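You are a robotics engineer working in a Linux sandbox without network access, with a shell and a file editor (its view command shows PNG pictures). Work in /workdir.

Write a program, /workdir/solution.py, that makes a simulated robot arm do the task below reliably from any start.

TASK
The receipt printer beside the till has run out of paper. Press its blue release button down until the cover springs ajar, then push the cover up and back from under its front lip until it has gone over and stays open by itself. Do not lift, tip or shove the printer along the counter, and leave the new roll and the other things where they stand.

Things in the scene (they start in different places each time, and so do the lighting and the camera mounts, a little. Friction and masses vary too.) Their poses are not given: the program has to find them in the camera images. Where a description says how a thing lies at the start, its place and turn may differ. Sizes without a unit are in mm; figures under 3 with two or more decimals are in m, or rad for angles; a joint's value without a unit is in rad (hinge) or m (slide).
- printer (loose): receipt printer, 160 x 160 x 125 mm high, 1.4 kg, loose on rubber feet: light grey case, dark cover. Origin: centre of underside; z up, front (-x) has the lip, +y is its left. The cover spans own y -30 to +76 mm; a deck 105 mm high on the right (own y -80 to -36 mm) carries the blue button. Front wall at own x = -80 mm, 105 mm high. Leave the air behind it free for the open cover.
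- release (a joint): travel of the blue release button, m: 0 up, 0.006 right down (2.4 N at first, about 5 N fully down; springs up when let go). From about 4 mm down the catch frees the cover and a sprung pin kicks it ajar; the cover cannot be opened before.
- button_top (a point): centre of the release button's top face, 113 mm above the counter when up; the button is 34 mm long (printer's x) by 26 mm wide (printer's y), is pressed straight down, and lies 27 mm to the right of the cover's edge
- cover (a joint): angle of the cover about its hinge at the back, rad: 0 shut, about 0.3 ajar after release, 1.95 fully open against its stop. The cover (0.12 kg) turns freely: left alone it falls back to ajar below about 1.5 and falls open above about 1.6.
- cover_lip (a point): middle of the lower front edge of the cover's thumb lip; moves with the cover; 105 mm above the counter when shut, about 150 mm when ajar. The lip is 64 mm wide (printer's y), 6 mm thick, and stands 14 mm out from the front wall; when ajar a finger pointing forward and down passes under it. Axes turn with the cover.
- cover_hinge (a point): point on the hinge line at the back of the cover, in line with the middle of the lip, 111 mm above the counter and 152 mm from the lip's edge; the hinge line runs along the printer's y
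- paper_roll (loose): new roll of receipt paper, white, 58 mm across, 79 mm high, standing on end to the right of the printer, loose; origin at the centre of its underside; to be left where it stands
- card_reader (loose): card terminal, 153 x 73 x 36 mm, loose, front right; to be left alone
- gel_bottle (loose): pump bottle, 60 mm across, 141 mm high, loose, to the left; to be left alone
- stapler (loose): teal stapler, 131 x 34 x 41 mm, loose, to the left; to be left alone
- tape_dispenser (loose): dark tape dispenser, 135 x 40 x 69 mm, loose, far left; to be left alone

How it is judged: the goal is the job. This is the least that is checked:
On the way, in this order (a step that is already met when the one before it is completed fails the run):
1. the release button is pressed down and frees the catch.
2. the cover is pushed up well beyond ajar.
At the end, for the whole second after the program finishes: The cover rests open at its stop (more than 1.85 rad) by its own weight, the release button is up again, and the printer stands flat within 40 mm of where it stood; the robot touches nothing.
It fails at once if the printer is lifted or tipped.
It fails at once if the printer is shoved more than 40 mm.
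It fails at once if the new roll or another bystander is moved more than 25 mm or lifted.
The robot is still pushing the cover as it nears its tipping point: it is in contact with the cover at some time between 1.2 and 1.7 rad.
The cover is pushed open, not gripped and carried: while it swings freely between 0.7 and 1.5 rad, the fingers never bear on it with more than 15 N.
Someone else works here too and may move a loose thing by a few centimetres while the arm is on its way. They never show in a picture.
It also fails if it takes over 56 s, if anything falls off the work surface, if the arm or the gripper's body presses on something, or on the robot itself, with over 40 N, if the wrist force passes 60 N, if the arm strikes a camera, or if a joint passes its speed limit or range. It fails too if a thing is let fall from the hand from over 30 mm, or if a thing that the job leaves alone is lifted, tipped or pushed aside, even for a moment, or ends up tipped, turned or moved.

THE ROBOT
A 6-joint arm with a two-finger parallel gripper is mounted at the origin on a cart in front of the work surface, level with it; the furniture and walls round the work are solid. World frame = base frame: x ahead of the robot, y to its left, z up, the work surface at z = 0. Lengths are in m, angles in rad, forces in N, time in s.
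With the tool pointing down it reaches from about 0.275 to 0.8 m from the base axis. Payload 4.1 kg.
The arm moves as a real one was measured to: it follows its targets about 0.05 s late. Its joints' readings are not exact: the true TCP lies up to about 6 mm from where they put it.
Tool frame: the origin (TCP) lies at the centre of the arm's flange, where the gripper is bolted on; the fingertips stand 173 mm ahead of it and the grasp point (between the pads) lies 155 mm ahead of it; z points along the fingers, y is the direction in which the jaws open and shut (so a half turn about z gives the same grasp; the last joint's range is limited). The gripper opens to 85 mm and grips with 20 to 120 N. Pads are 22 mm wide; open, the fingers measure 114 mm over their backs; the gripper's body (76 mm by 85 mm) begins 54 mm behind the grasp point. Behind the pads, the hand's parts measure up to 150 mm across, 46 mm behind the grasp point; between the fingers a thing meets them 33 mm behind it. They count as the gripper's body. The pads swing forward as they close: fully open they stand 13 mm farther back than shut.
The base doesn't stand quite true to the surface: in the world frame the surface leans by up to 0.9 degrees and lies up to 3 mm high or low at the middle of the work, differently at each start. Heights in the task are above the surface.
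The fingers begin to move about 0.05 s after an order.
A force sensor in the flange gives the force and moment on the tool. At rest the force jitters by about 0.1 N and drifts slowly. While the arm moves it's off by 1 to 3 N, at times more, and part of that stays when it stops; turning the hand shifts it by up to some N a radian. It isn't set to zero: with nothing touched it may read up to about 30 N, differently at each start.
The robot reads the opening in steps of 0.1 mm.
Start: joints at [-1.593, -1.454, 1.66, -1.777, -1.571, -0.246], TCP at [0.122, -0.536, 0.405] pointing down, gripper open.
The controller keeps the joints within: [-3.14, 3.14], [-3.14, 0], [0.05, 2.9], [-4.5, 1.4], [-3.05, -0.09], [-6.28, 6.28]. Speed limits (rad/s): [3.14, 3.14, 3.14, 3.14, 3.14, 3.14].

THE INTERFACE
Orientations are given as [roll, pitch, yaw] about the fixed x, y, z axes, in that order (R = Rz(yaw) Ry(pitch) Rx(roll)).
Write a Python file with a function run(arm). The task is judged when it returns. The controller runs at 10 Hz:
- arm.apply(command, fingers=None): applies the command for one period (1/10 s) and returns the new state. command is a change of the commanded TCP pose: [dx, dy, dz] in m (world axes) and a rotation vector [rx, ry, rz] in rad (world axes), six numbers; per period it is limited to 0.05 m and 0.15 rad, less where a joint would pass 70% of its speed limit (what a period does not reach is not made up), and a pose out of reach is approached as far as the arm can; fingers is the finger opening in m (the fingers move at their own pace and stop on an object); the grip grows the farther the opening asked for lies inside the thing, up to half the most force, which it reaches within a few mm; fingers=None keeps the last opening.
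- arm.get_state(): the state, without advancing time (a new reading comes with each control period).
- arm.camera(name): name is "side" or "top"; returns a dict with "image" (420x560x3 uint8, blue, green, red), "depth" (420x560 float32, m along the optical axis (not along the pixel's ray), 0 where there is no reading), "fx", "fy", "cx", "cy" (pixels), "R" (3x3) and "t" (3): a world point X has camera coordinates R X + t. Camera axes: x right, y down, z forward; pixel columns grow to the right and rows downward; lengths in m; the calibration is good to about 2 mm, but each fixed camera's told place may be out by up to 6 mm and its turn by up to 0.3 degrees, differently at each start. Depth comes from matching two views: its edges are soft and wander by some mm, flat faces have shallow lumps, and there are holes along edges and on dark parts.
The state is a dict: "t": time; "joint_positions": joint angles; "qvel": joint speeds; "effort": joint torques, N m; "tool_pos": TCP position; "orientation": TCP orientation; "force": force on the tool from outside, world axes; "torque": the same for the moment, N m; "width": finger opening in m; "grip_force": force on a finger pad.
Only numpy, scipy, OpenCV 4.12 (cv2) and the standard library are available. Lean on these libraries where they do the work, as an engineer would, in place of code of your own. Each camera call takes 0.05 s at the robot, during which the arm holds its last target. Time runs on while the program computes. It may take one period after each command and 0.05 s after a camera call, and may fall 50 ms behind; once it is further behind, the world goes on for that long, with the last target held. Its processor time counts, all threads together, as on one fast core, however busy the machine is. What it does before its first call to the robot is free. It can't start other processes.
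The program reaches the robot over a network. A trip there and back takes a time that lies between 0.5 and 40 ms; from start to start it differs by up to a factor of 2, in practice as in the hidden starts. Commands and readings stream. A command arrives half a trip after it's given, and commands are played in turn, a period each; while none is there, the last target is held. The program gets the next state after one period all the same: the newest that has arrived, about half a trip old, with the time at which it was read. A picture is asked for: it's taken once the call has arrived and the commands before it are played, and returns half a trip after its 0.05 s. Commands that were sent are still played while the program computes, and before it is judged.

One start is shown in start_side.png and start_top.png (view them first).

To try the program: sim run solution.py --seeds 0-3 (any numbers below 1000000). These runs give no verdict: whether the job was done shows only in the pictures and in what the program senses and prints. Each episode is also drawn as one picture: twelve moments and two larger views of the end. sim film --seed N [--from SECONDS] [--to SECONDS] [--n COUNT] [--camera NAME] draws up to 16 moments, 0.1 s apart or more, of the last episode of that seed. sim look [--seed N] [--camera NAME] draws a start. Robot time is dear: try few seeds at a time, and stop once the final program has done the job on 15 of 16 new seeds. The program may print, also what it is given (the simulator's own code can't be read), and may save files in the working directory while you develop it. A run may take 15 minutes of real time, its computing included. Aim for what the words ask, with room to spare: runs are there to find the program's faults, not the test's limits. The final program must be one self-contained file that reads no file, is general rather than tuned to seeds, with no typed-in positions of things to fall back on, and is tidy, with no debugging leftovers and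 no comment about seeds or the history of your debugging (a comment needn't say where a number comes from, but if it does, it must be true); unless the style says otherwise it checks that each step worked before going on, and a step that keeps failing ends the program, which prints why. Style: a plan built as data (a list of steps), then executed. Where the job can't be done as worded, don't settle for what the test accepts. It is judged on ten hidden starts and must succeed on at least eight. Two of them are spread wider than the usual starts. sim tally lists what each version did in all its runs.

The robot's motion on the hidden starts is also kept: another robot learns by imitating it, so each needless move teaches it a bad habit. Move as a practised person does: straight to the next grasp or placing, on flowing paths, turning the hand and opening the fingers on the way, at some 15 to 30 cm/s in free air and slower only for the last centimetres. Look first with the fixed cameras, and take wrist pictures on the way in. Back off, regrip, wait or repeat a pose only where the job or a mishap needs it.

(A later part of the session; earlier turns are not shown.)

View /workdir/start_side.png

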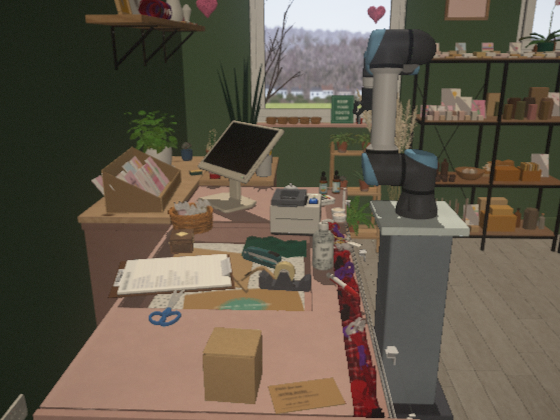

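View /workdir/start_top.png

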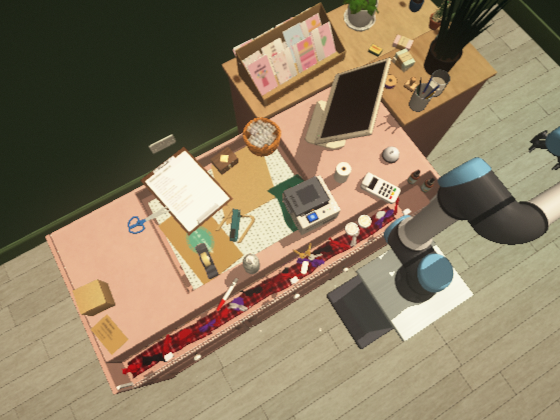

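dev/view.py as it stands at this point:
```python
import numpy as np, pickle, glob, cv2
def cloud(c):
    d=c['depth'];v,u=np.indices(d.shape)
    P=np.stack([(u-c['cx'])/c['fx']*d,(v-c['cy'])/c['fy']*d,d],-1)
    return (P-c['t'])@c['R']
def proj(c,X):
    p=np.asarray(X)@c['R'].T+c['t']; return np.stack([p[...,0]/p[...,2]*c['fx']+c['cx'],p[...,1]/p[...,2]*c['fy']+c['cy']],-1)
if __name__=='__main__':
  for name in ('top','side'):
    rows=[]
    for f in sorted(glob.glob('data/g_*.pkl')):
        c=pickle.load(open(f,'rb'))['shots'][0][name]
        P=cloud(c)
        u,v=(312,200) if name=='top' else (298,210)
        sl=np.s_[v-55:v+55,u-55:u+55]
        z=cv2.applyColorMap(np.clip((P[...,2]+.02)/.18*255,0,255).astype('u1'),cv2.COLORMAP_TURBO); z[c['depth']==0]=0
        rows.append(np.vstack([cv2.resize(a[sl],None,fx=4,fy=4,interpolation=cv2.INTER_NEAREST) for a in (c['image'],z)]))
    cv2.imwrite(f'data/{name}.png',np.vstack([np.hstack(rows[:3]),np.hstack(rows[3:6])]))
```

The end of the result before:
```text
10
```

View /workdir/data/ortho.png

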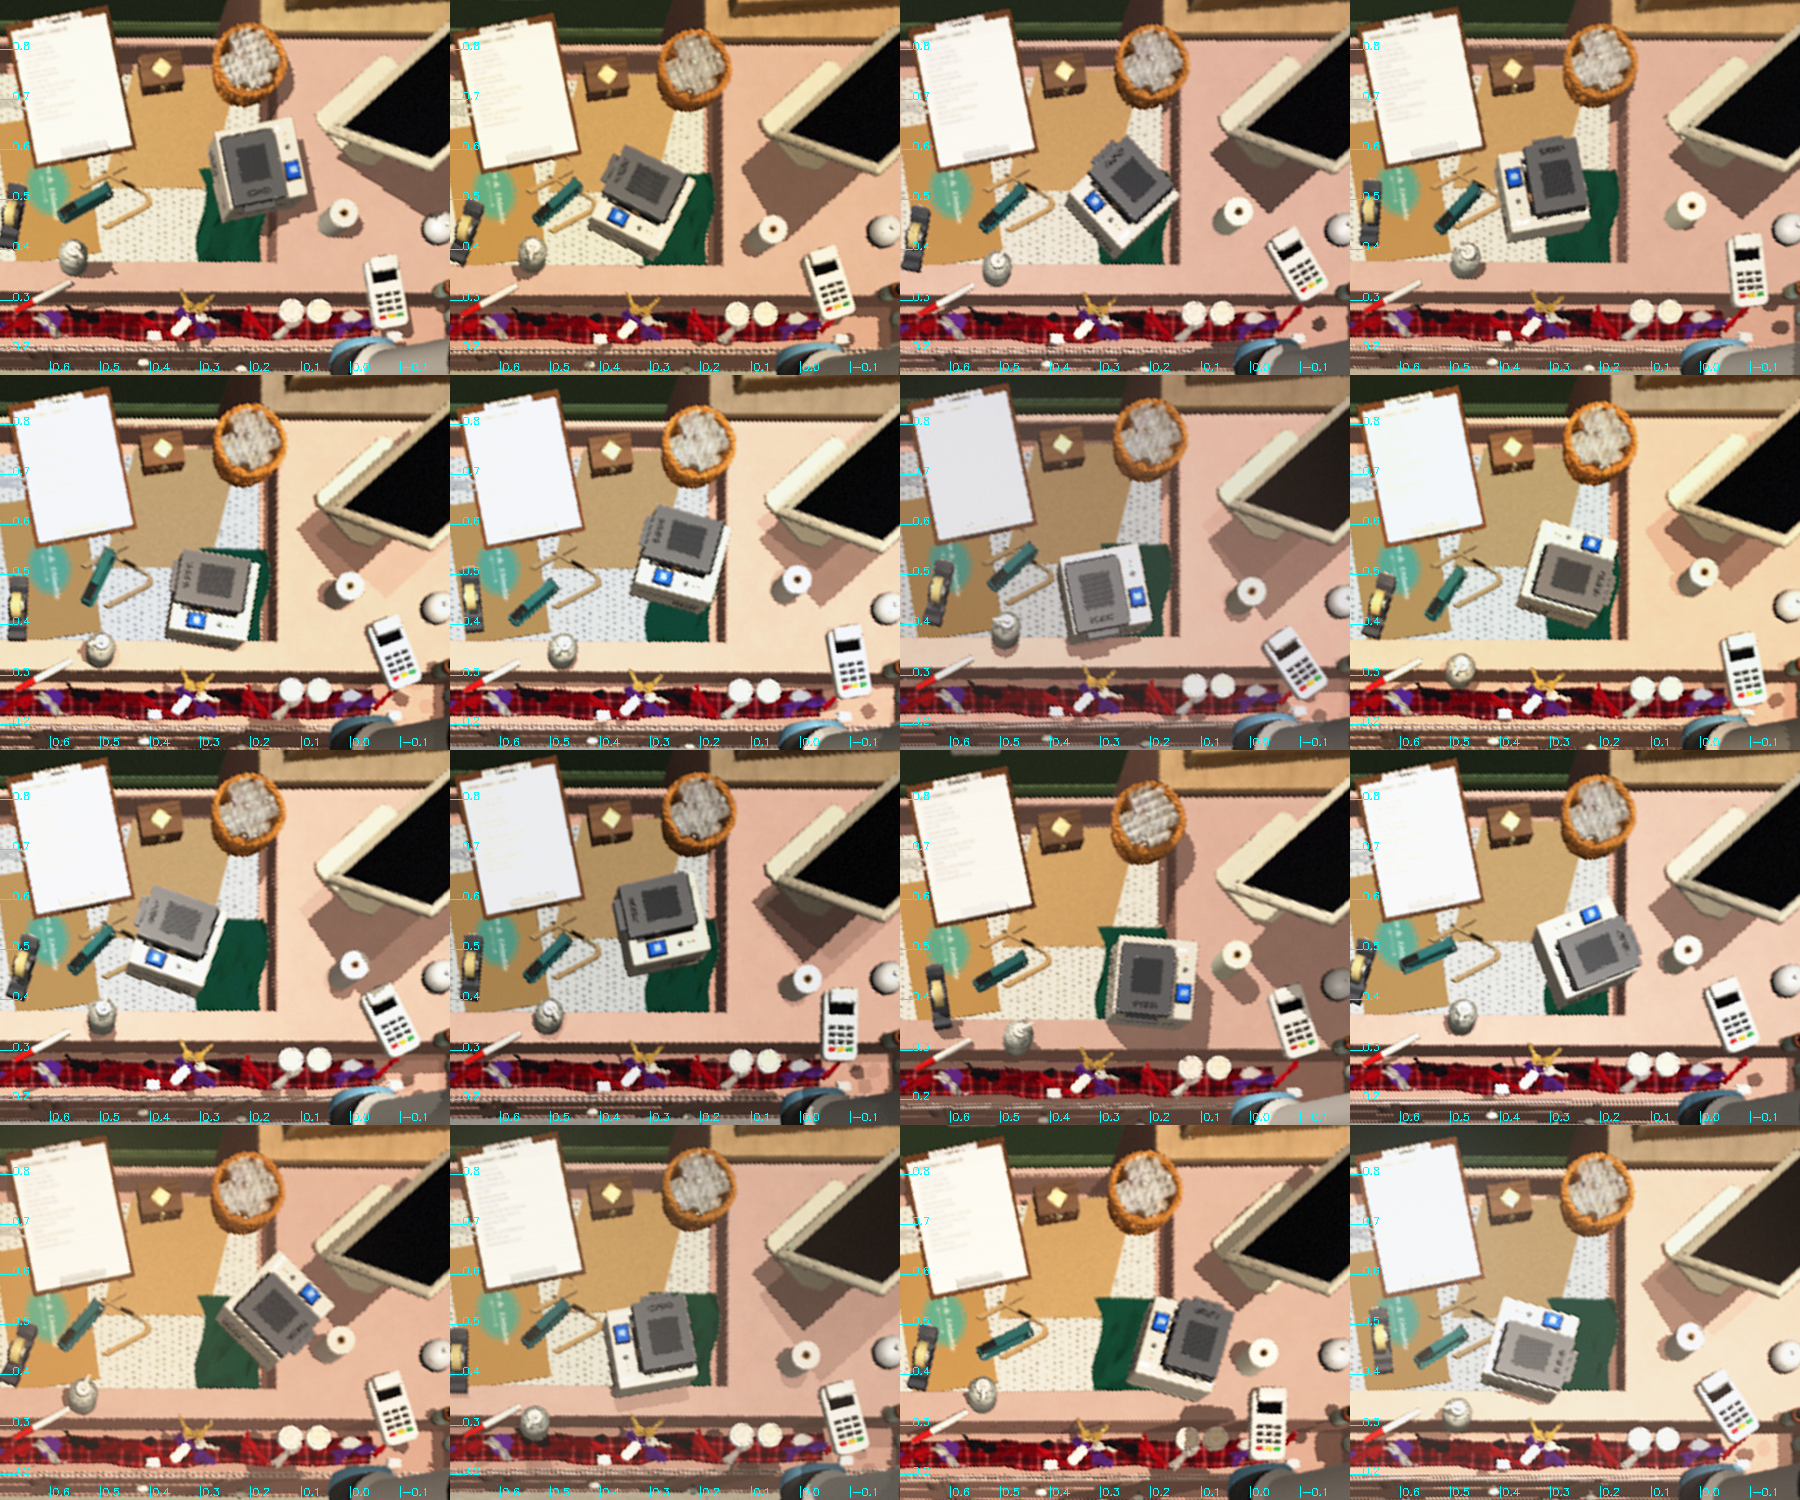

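```bash
cd /workdir; cat > dev/fit.py <<'E'
import sys,time; sys.path.insert(0,'dev')
from view import *
from scipy.optimize import least_squares
np.set_printoptions(precision=1,suppress=True,linewidth=160)
def box(p,lo,hi):
    lo=np.array(lo)/1e3;hi=np.array(hi)/1e3
    q=np.abs(p-(lo+hi)/2)-(hi-lo)/2
    return np.linalg.norm(np.maximum(q,0),axis=1)+np.minimum(q.max(1),0)
def Rz(a): c,s=np.cos(a),np.sin(a); return np.array([[c,-s,0],[s,c,0],[0,0,1]])
def loc(P,x): return (P-x[:3])@Rz(x[3])
def sdf(p): return np.minimum.reduce([box(p,(-80,-80,-50),(80,80,105)),box(p,(-80,-30,50),(62,76,125)),box(p,(-54,-70,50),(-20,-44,113))])
def button(c):
    im=c['image'].astype(int);P=cloud(c)
    m=((im[...,0]-im[...,2]>50)&(im[...,0]-im[...,1]>25)&(abs(P[...,2]-.11)<.025)&(c['depth']>0)&(P[...,0]>.25)&(P[...,0]<.8)).astype('u1')
    m=cv2.morphologyEx(m,cv2.MORPH_CLOSE,np.ones((3,3)))
    n,l,st,ce=cv2.connectedComponentsWithStats(m)
    k=1+st[1:,4].argmax(); 
    h=cv2.convexHull(np.argwhere(l==k)[:,::-1].astype('i4')); mm=np.zeros_like(m); cv2.fillConvexPoly(mm,h,1)
    v,u=np.argwhere(mm).mean(0); d=np.median(c['depth'][(mm>0)&(c['depth']>0)])
    return (np.array([(u-c['cx'])/c['fx']*d,(v-c['cy'])/c['fy']*d,d])-c['t'])@c['R'],st[1:,4]
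def fit(c,x):
    P=cloud(c)[c['depth']>0]; P=P[np.linalg.norm(P-x[:3],axis=1)<.25]
    for g in (.025,.012):
        p=loc(P,x);Q=P[(abs(sdf(p))<g)&(p[:,2]>.03)]
        r=least_squares(lambda x:sdf(loc(Q,x)),x,loss='soft_l1',f_scale=.002,x_scale=[1,1,1,10]); x=r.x
    return x,len(Q),np.std(r.fun)
if __name__=='__main__':
  out=[]
  for f in sorted(glob.glob('data/g_*.pkl')):
    S=pickle.load(open(f,'rb'))['shots']; c=S[0]['top']
    b,areas=button(c); P=cloud(c)[c['depth']>0]; P=P[(np.linalg.norm(P-b,axis=1)<.2)&(P[:,2]>.09)]
    xs=[np.r_[b-Rz(a)@[-.037,-.057,.113],a] for a in np.arange(-np.pi,np.pi,.1)]
    x=max(xs,key=lambda x:(abs(sdf(loc(P,x)))<.006).sum())
    t=time.time();xt,n,s=fit(c,x);t=time.time()-t; xs,n2,s2=fit(S[0]['side'],xt); xt2=fit(S[1]['top'],x)[0]; xs2=fit(S[1]['side'],xt)[0]
    k=np.array([1e3,1e3,1e3,57.3])
    print(xt*k,'side-top',(xs-xt)*k,'rep',(xt2-xt)*k,(xs2-xs)*k,'btn',loc(b,xt)*1e3,n,n2,'%.1f %.1f %.2f'%(s*1e3,s2*1e3,t),areas)
    out.append((f,xt,xs))
  pickle.dump(out,open('data/poses.pkl','wb'))
  ims=[];zs=[]
  for f,xt,xs in out:
    c=pickle.load(open(f,'rb'))['shots'][0]['top']
    X,Y=np.meshgrid(np.arange(.11,-.11,-.0005),np.arange(.11,-.11,-.0005),indexing='ij')
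    r=[]
    for h in (.108,.125):
        uv=proj(c,np.stack([X,Y,X*0+h],-1)@Rz(xt[3]).T+xt[:3]).astype('f4'); r.append(cv2.remap(c['image'],uv[...,0],uv[...,1],cv2.INTER_CUBIC))
    ims.append(np.hstack(r))
  m=np.mean(ims,0).astype('u1')
  for i in range(20,440,40): m[i,::4]=(0,0,255); m[::4,i]=(0,0,255); m[::4,440+i]=(0,0,255)
  prof=np.zeros((440,880,3),'u1')
  for f,xt,xs in out:
    for nm,x,col in (('top',xt,(0,255,0)),('side',xs,(0,128,255))):
        c=pickle.load(open(f,'rb'))['shots'][0][nm]; p=loc(cloud(c)[c['depth']>0],x); p=p[(abs(p[:,:2]).max(1)<.108)&(p[:,2]>0)&(p[:,2]<.2)]
        a=p[abs(p[:,1]-.023)<.02]; prof[(420-a[:,2]*2000).astype(int),(220+a[:,0]*2000).astype(int)]=col
        a=p[abs(p[:,0]-.02)<.02]; prof[(420-a[:,2]*2000).astype(int),(660+a[:,1]*2000).astype(int)]=col
  for i in range(20,440,40): prof[i,::4]=(255,255,255); prof[::4,i]=255; prof[::4,440+i]=255
  cv2.imwrite('data/mean.png',cv2.resize(np.vstack([m,prof]),None,fx=1.5,fy=1.5))
E
python3 dev/fit.py
```

View /workdir/data/mean.png

```text
[575.5 178.8   4.5  13.7] side-top [ -0.5  -0.2 -17.   -2.4] rep [ 0.3 -0.4  0.  -0.7] [-1.3  0.1  2.3  2.6] btn [-29.2 -56.8 107.5] 1823 1710 3.5 4.1 0.11 [ 1 11  4  1 57]
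[ 507.4  316.4   -3.5 -116. ] side-top [ -3.6 -10.5   3.1   1. ] rep [ 2.5  0.2 -0.5 -0.7] [-1.2 -1.   1.  -1.3] btn [-25.4 -56.9 111.2] 1993 2265 3.9 3.6 0.19 [70]
[ 520.7  252.5   -1.2 -138.1] side-top [-7.2  1.   7.6  1. ] rep [ 0.7 -0.4  0.2  0. ] [-0.5 -1.6 -0.9 -0.6] btn [-22.3 -59.5 110.3] 1867 2281 3.6 3.3 0.10 [ 1  1  1 69]
[ 535.3  315.3    2.4 -170.6] side-top [-13.7  -6.4 -10.5   1. ] rep [-1.4 -1.1  0.   0.9] [ 0.4 -0.9 -0.6  0.1] btn [-19.6 -55.4 110. ] 1931 2075 3.9 3.6 0.13 [ 7  3  2 67]
[466.4 272.2  -4.  -98.3] side-top [-1.3 -8.5 -2.5 -0.2] rep [-0.6 -1.3 -0.3  0.6] [-0.3  0.4  0.1 -0.4] btn [-26.7 -59.6 109.8] 1859 1946 3.7 3.9 0.10 [ 1 70]
[ 544.8  236.3   -0.2 -106.2] side-top [11.  -4.1 -4.5  0.3] rep [ 1.6 -0.5 -1.  -0.2] [2.2 1.  1.  0.4] btn [-23.7 -57.8 110.8] 1964 1965 3.8 3.6 0.13 [ 1  2  3 71]
[471.1 291.1  13.1  11.8] side-top [ -7.5   0.9 -10.4  -2.3] rep [-0.2  0.4 -1.  -0.4] [-0.6 -0.3 -0.5  0.4] btn [-29.7 -57.7 111.4] 1992 1697 3.6 3.5 0.10 [63]
[519.1 257.5  -3.9  74.8] side-top [-3.4  0.8 11.5 -0.5] rep [ 1.  -1.  -0.   1.1] [ 0.1 -0.  -2.  -0.1] btn [-27.4 -53.  110.2] 1853 1932 3.5 3.6 0.10 [ 1  1  1  1 56]
[ 529.3  346.1    4.4 -108.5] side-top [ -5.3  -4.7 -21.3  -0.6] rep [-0.1  0.4 -0.  -1.5] [ 0.7  0.7 -0.6 -0.2] btn [-25.6 -58.2 111. ] 1895 2403 3.8 3.2 0.12 [ 2 55]
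[572.  272.3  -4.3 -76.2] side-top [-7.8  1.2  7.6 -0.2] rep [-0.9  0.1 -0.1 -0.5] [-0.8  1.   0.4 -0.2] btn [-30.1 -61.9 111.8] 1872 2011 3.4 3.9 0.07 [70]
[450.  187.2  -2.2  -5. ] side-top [15.4  2.8  3.1 -2.3] rep [ 0.4 -1.  -0.8  0.7] [ 0.   1.6 -0.6  1.3] btn [-31.5 -56.4 112.1] 2047 1698 3.7 3.7 0.08 [ 3  2  2  1 73]
[512.2 227.1   5.  110.7] side-top [-3.1 -4.7 -1.1  2.2] rep [-0.1 -0.7 -1.4  1. ] [2.9 1.1 0.4 0.2] btn [-28.5 -53.2 107.4] 1983 2028 3.5 3.8 0.08 [62]
[546.5 136.9 -11.1  43.5] side-top [-2.1  4.3  5.8  2.8] rep [-0.6 -1.4 -0.7  1.1] [ 0.2 -2.1 -1.5 -1. ] btn [-26.5 -55.8 106.7] 1766 1854 3.9 3.8 0.10 [ 1  1  1  1  1 46]
[ 467.8  295.8    2.8 -170.3] side-top [-10.2  -3.4  -1.8  -0.3] rep [ 0.3 -0.  -0.2  1.7] [ 0.6  0.2 -0.   1.1] btn [-26.  -57.3 108. ] 2063 2167 3.9 3.5 0.10 [68]
[467.  129.2   3.6 163.7] side-top [ 4.5  2.1 -6.6 -0.5] rep [0.4 1.6 0.8 0.5] [-1.1 -1.9  1.  -0.3] btn [-20.7 -59.6 111.7] 2002 1897 3.5 4.1 0.09 [ 2  3 69]
[463.9 335.2  -3.7  73.4] side-top [-3.  -0.2  1.3  0.3] rep [ 1.3 -0.9  0.9  1.8] [-3.2  0.6  0.7 -1.3] btn [-25.8 -56.7 108.7] 2036 2245 3.4 3.5 0.09 [ 1 57]
```

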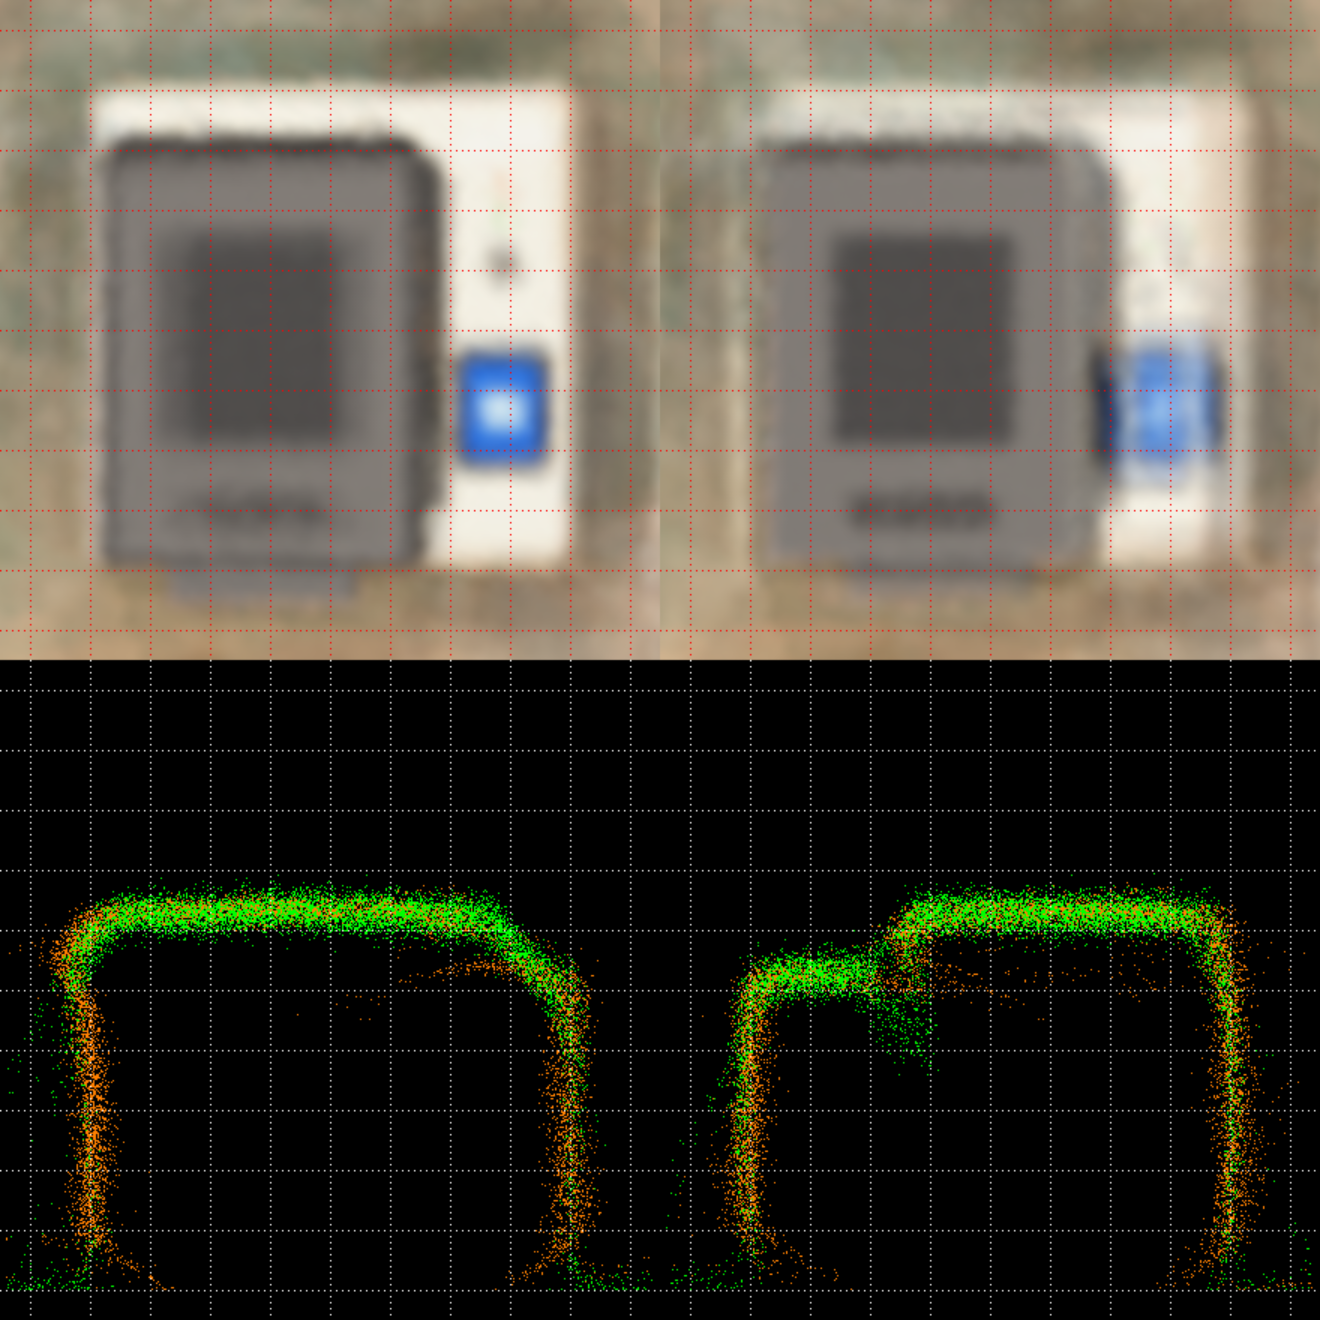

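```bash
cd /workdir; cat > dev/proto.py <<'E'
import numpy as np, cv2, pickle, time
from scipy.optimize import least_squares
from scipy.spatial.transform import Rotation as Ro, Slerp
np.set_printoptions(precision=1,suppress=True,linewidth=160)
def cloud(c):
    d=c['depth'];v,u=np.indices(d.shape)
    P=np.stack([(u-c['cx'])/c['fx']*d,(v-c['cy'])/c['fy']*d,d],-1)
    return (P-c['t'])@c['R']
E
sed -n '/^def box/,/^if __name/p' dev/fit.py | sed '$d' | sed 's/(-54,-70,50),(-20,-44,113)/(-43,-70,50),(-9,-44,113)/' >> dev/proto.py; cat >> dev/proto.py <<'E'
def find(c,s):
    b,areas=button(c); P=cloud(c)[c['depth']>0]; P=P[(np.linalg.norm(P-b,axis=1)<.2)&(P[:,2]>.09)]
    xs=[np.r_[b-Rz(a)@[-.026,-.057,.113],a] for a in np.arange(-np.pi,np.pi,.1)]
    x=max(xs,key=lambda x:(abs(sdf(loc(P,x)))<.006).sum())
    xt=fit(c,x)[0]; return (xt+fit(s,xt)[0])/2
def run(arm):
    log={'shots':[],'states':[]}
    def snap(tag):
        d={n:arm.camera(n) for n in('top','side')}; d['state']=arm.get_state(); d['tag']=tag; log['shots'].append(d); return d
    d=snap('start'); x=find(d['top'],d['side']); print(x*1e3)
    s=arm.get_state(); C=[np.array(s['tool_pos']),Ro.from_euler('xyz',s['orientation'])]
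    def tip(): return C[0]+C[1].apply([0,0,.173])
    def step(p,R):
        f=p-R.apply([0,0,.173]); s=arm.apply(np.r_[f-C[0],(R*C[1].inv()).as_rotvec()],0.); C[:]=f,R; log['states'].append((s,f)); return s
    def go(p,R,T):
        p0=tip(); sl=Slerp([0,1],Ro.concatenate([C[1],R]))
        for u in np.linspace(0,1,int(T*10)+1)[1:]:
            u=u*u*(3-2*u); step(p0+(p-p0)*u,sl(u))
    W=lambda p:Rz(x[3])@p+x[:3]
    down=lambda a:Ro.from_euler('xyz',[np.pi,0,a])
    a=x[3]+np.pi/2; a=(a+np.pi/2)%np.pi-np.pi/2; R=down(a)
    go(W([-.026,-.06,.22]),R,4.5); d=snap('high')
    x2=x.copy()
    x=(fit(d['top'],fit(d['top'],x)[0])[0]+fit(d['side'],fit(d['side'],x)[0])[0])/2; print('moved',(x-x2)*1e3)
    go(W([-.026,-.06,.14]),R,1.0); step(tip(),R); d=snap('hover')
    x2=x.copy()
    x=(fit(d['top'],fit(d['top'],x)[0])[0]+fit(d['side'],fit(d['side'],x)[0])[0])/2; print('moved',(x-x2)*1e3)
    go(W([-.026,-.06,.128]),R,.6); s=step(tip(),R); f0=s['force']
    for i in range(35):
        s=step(tip()-[0,0,.001],R); f=s['force']-f0
        print('%.2f cmd %.1f meas %.1f'%(s['t'],tip()[2]*1e3,(s['tool_pos'][2]-.173)*1e3),f)
        if f[2]>8: break
    for i in range(3):
        s=step(tip(),R); print('%.2f cmd %.1f meas %.1f'%(s['t'],tip()[2]*1e3,(s['tool_pos'][2]-.173)*1e3),s['force']-f0)
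    x[2]=tip()[2]-.106
    snap('pressed')
    go(W([-.026,-.06,.19]),R,.8); snap('up')
    phi=np.radians(33)
    Rs=[Ro.from_euler('z',x[3])*Ro.from_euler('y',-phi)*down(k) for k in(0,np.pi)]
    R2=min(Rs,key=lambda r:abs((r.as_euler('xyz')[2]-.3)))
    ax=np.array([np.sin(phi),0,-np.cos(phi)]); n=np.array([np.cos(phi),0,np.sin(phi)])
    def P(th,c=0,s=.02):
        t=th-.04; inw=np.array([np.cos(t),0,-np.sin(t)]); L=np.array([.058,.023,.111])-.152*inw
        return W(L+s*(ax if t+phi<np.pi/2 else inw)-(.011+c)*n)
    go(W([-.14,-.02,.19]),R2,2.2)
    go(P(.3,.02,.01),R2,.8); step(tip(),R2); snap('front')
    go(P(.3),R2,.6); f0=step(tip(),R2)['force']; snap('lip')
    for th in np.linspace(.3,1.74,19)[1:]:
        s=step(P(th),R2); print('%.2f'%th,Rz(-x[3])@(s['force']-f0))
    step(tip(),R2); snap('end')
    go(tip()-Rz(x[3])@ax*.06,R2,.7); snap('open')
    log['x']=x
    pickle.dump(log,open('data/p_%d.pkl'%(x[0]*1e3),'wb'))
E
sim run dev/proto.py --seeds 0; ls pics data
```

```text
seed 0: ran (19.12 s, 0.68 s of it while the program computed)
  peaks (forces smoothed over 0.04 s; joint_speed as a share of its limit): {'wrist_N': 13.65, 'joint_speed': 0.69}
  printed:
    [  528.7   312.1    -2.9 -2971. ]
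    moved [-1.2 -1.   0.7 21.8]
    moved [ -1.3  -0.1   0.7 -21.3]
    7.54 cmd 125.6 meas 126.3 [0.4 0.6 0.3]
    7.64 cmd 124.6 meas 125.3 [0.3 0.3 0.1]
    7.74 cmd 123.6 meas 124.2 [0.2 0.6 0.2]
    7.84 cmd 122.6 meas 123.2 [0.4 0.3 0.4]
    7.94 cmd 121.6 meas 122.3 [0.1 0.4 0.4]
    8.04 cmd 120.6 meas 121.3 [0.1 0.5 0.3]
    8.14 cmd 119.6 meas 120.3 [-0.1  0.2  0.5]
    8.24 cmd 118.6 meas 119.2 [-0.1  0.1  0.7]
    8.34 cmd 117.6 meas 118.2 [-0.3 -0.1  1.1]
    8.44 cmd 116.6 meas 117.2 [-0.4  0.1  0.5]
    8.54 cmd 115.6 meas 116.2 [0.3 0.4 0.3]
    8.64 cmd 114.6 meas 115.2 [-0.2 -0.3  0.2]
    8.74 cmd 113.6 meas 114.4 [-0.9 -0.4  3.1]
    8.84 cmd 112.6 meas 113.4 [-1.3 -0.2  3.2]
    8.94 cmd 111.6 meas 112.5 [-1.7 -0.6  3.6]
    9.04 cmd 110.6 meas 111.5 [-1.9 -0.8  4.3]
    9.14 cmd 109.6 meas 110.6 [-1.6 -0.5  4.5]
    9.24 cmd 108.6 meas 109.6 [-2.1 -0.5  4.7]
    9.34 cmd 107.6 meas 108.7 [-2.5 -0.5  9.8]
    9.44 cmd 107.6 meas 108.5 [-5.4 -2.1 13.1]
    9.54 cmd 107.6 meas 108.6 [-4.9 -2.  11.9]
    9.64 cmd 107.6 meas 108.6 [-4.8 -2.2 11.9]
    0.38 [ 0.7 -0.6 -2.4]
    0.46 [ 0.3 -0.8  1.2]
    0.54 [ 0.1 -0.6  0.9]
    0.62 [ 3.  -1.2 -0.2]
    0.70 [ 4.1 -0.6  0. ]
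    0.78 [ 5.2  0.1 -0.8]
    0.86 [ 5.3  0.6 -1.4]
    0.94 [ 5.7 -0.2 -1.2]
    1.02 [ 5.5 -0.6 -1.5]
    1.10 [ 5.4 -0.2 -1.7]
    1.18 [ 6.  -0.1 -0.6]
    1.26 [ 5.3  0.2 -1.4]
    1.34 [ 6.2  0.6 -1.9]
    1.42 [ 5.9  1.  -1.5]
    1.50 [ 7.3  0.7 -0.8]
    1.58 [ 5.9  0.1 -0.8]
    1.66 [ 6.5  0.4 -0.9]
    1.74 [ 6.7 -0.7 -1. ]
seed 0 drawn, picture: /workdir/pics/film_17_0.png
1 run
data:
g_1799219282946.pkl
g_1799219282987.pkl
g_1799219283054.pkl
g_1799219283411.pkl
g_1799219294317.pkl
g_1799219294851.pkl
g_1799219342311.pkl
g_1799219342993.pkl
g_1799219343192.pkl
g_1799219344574.pkl
g_1799219355560.pkl
g_1799219355861.pkl
g_1799219356370.pkl
g_1799219359415.pkl
g_1799219366015.pkl
g_1799219367723.pkl
mean.png
ortho.png
p_526.pkl
poses.pkl
side.png
top.png

pics:
film_17_0.png
```

View /workdir/pics/film_17_0.png

```bash
cd /workdir; cat > dev/shots.py <<'E'
import sys; sys.path.insert(0,'dev')
from view import *
L=pickle.load(open(sys.argv[1],'rb')); tags=sys.argv[2].split(',')
cols=[]
for d in L['shots']:
    if d['tag'] not in tags: continue
    r=[]
    for nm in('top','side'):
        c=d[nm]; u,v=proj(c,L['x'][:3]+[0,0,.19]).astype(int); sl=np.s_[v-55:v+55,u-55:u+55]
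        d0=(c['R']@(L['x'][:3]+[0,0,.15])+c['t'])[2]
        z=cv2.applyColorMap(np.clip((c['depth']-d0+.25)/.4*255,0,255).astype('u1'),cv2.COLORMAP_TURBO); z[c['depth']==0]=0
        r+=[cv2.resize(a[sl],None,fx=4,fy=4,interpolation=cv2.INTER_NEAREST) for a in (c['image'],z)]
    cols.append(np.vstack(r))
cv2.imwrite('data/s.png',np.hstack(cols))
E
python3 dev/shots.py data/p_526.pkl hover,up,lip,open
```

View /workdir/data/s.png

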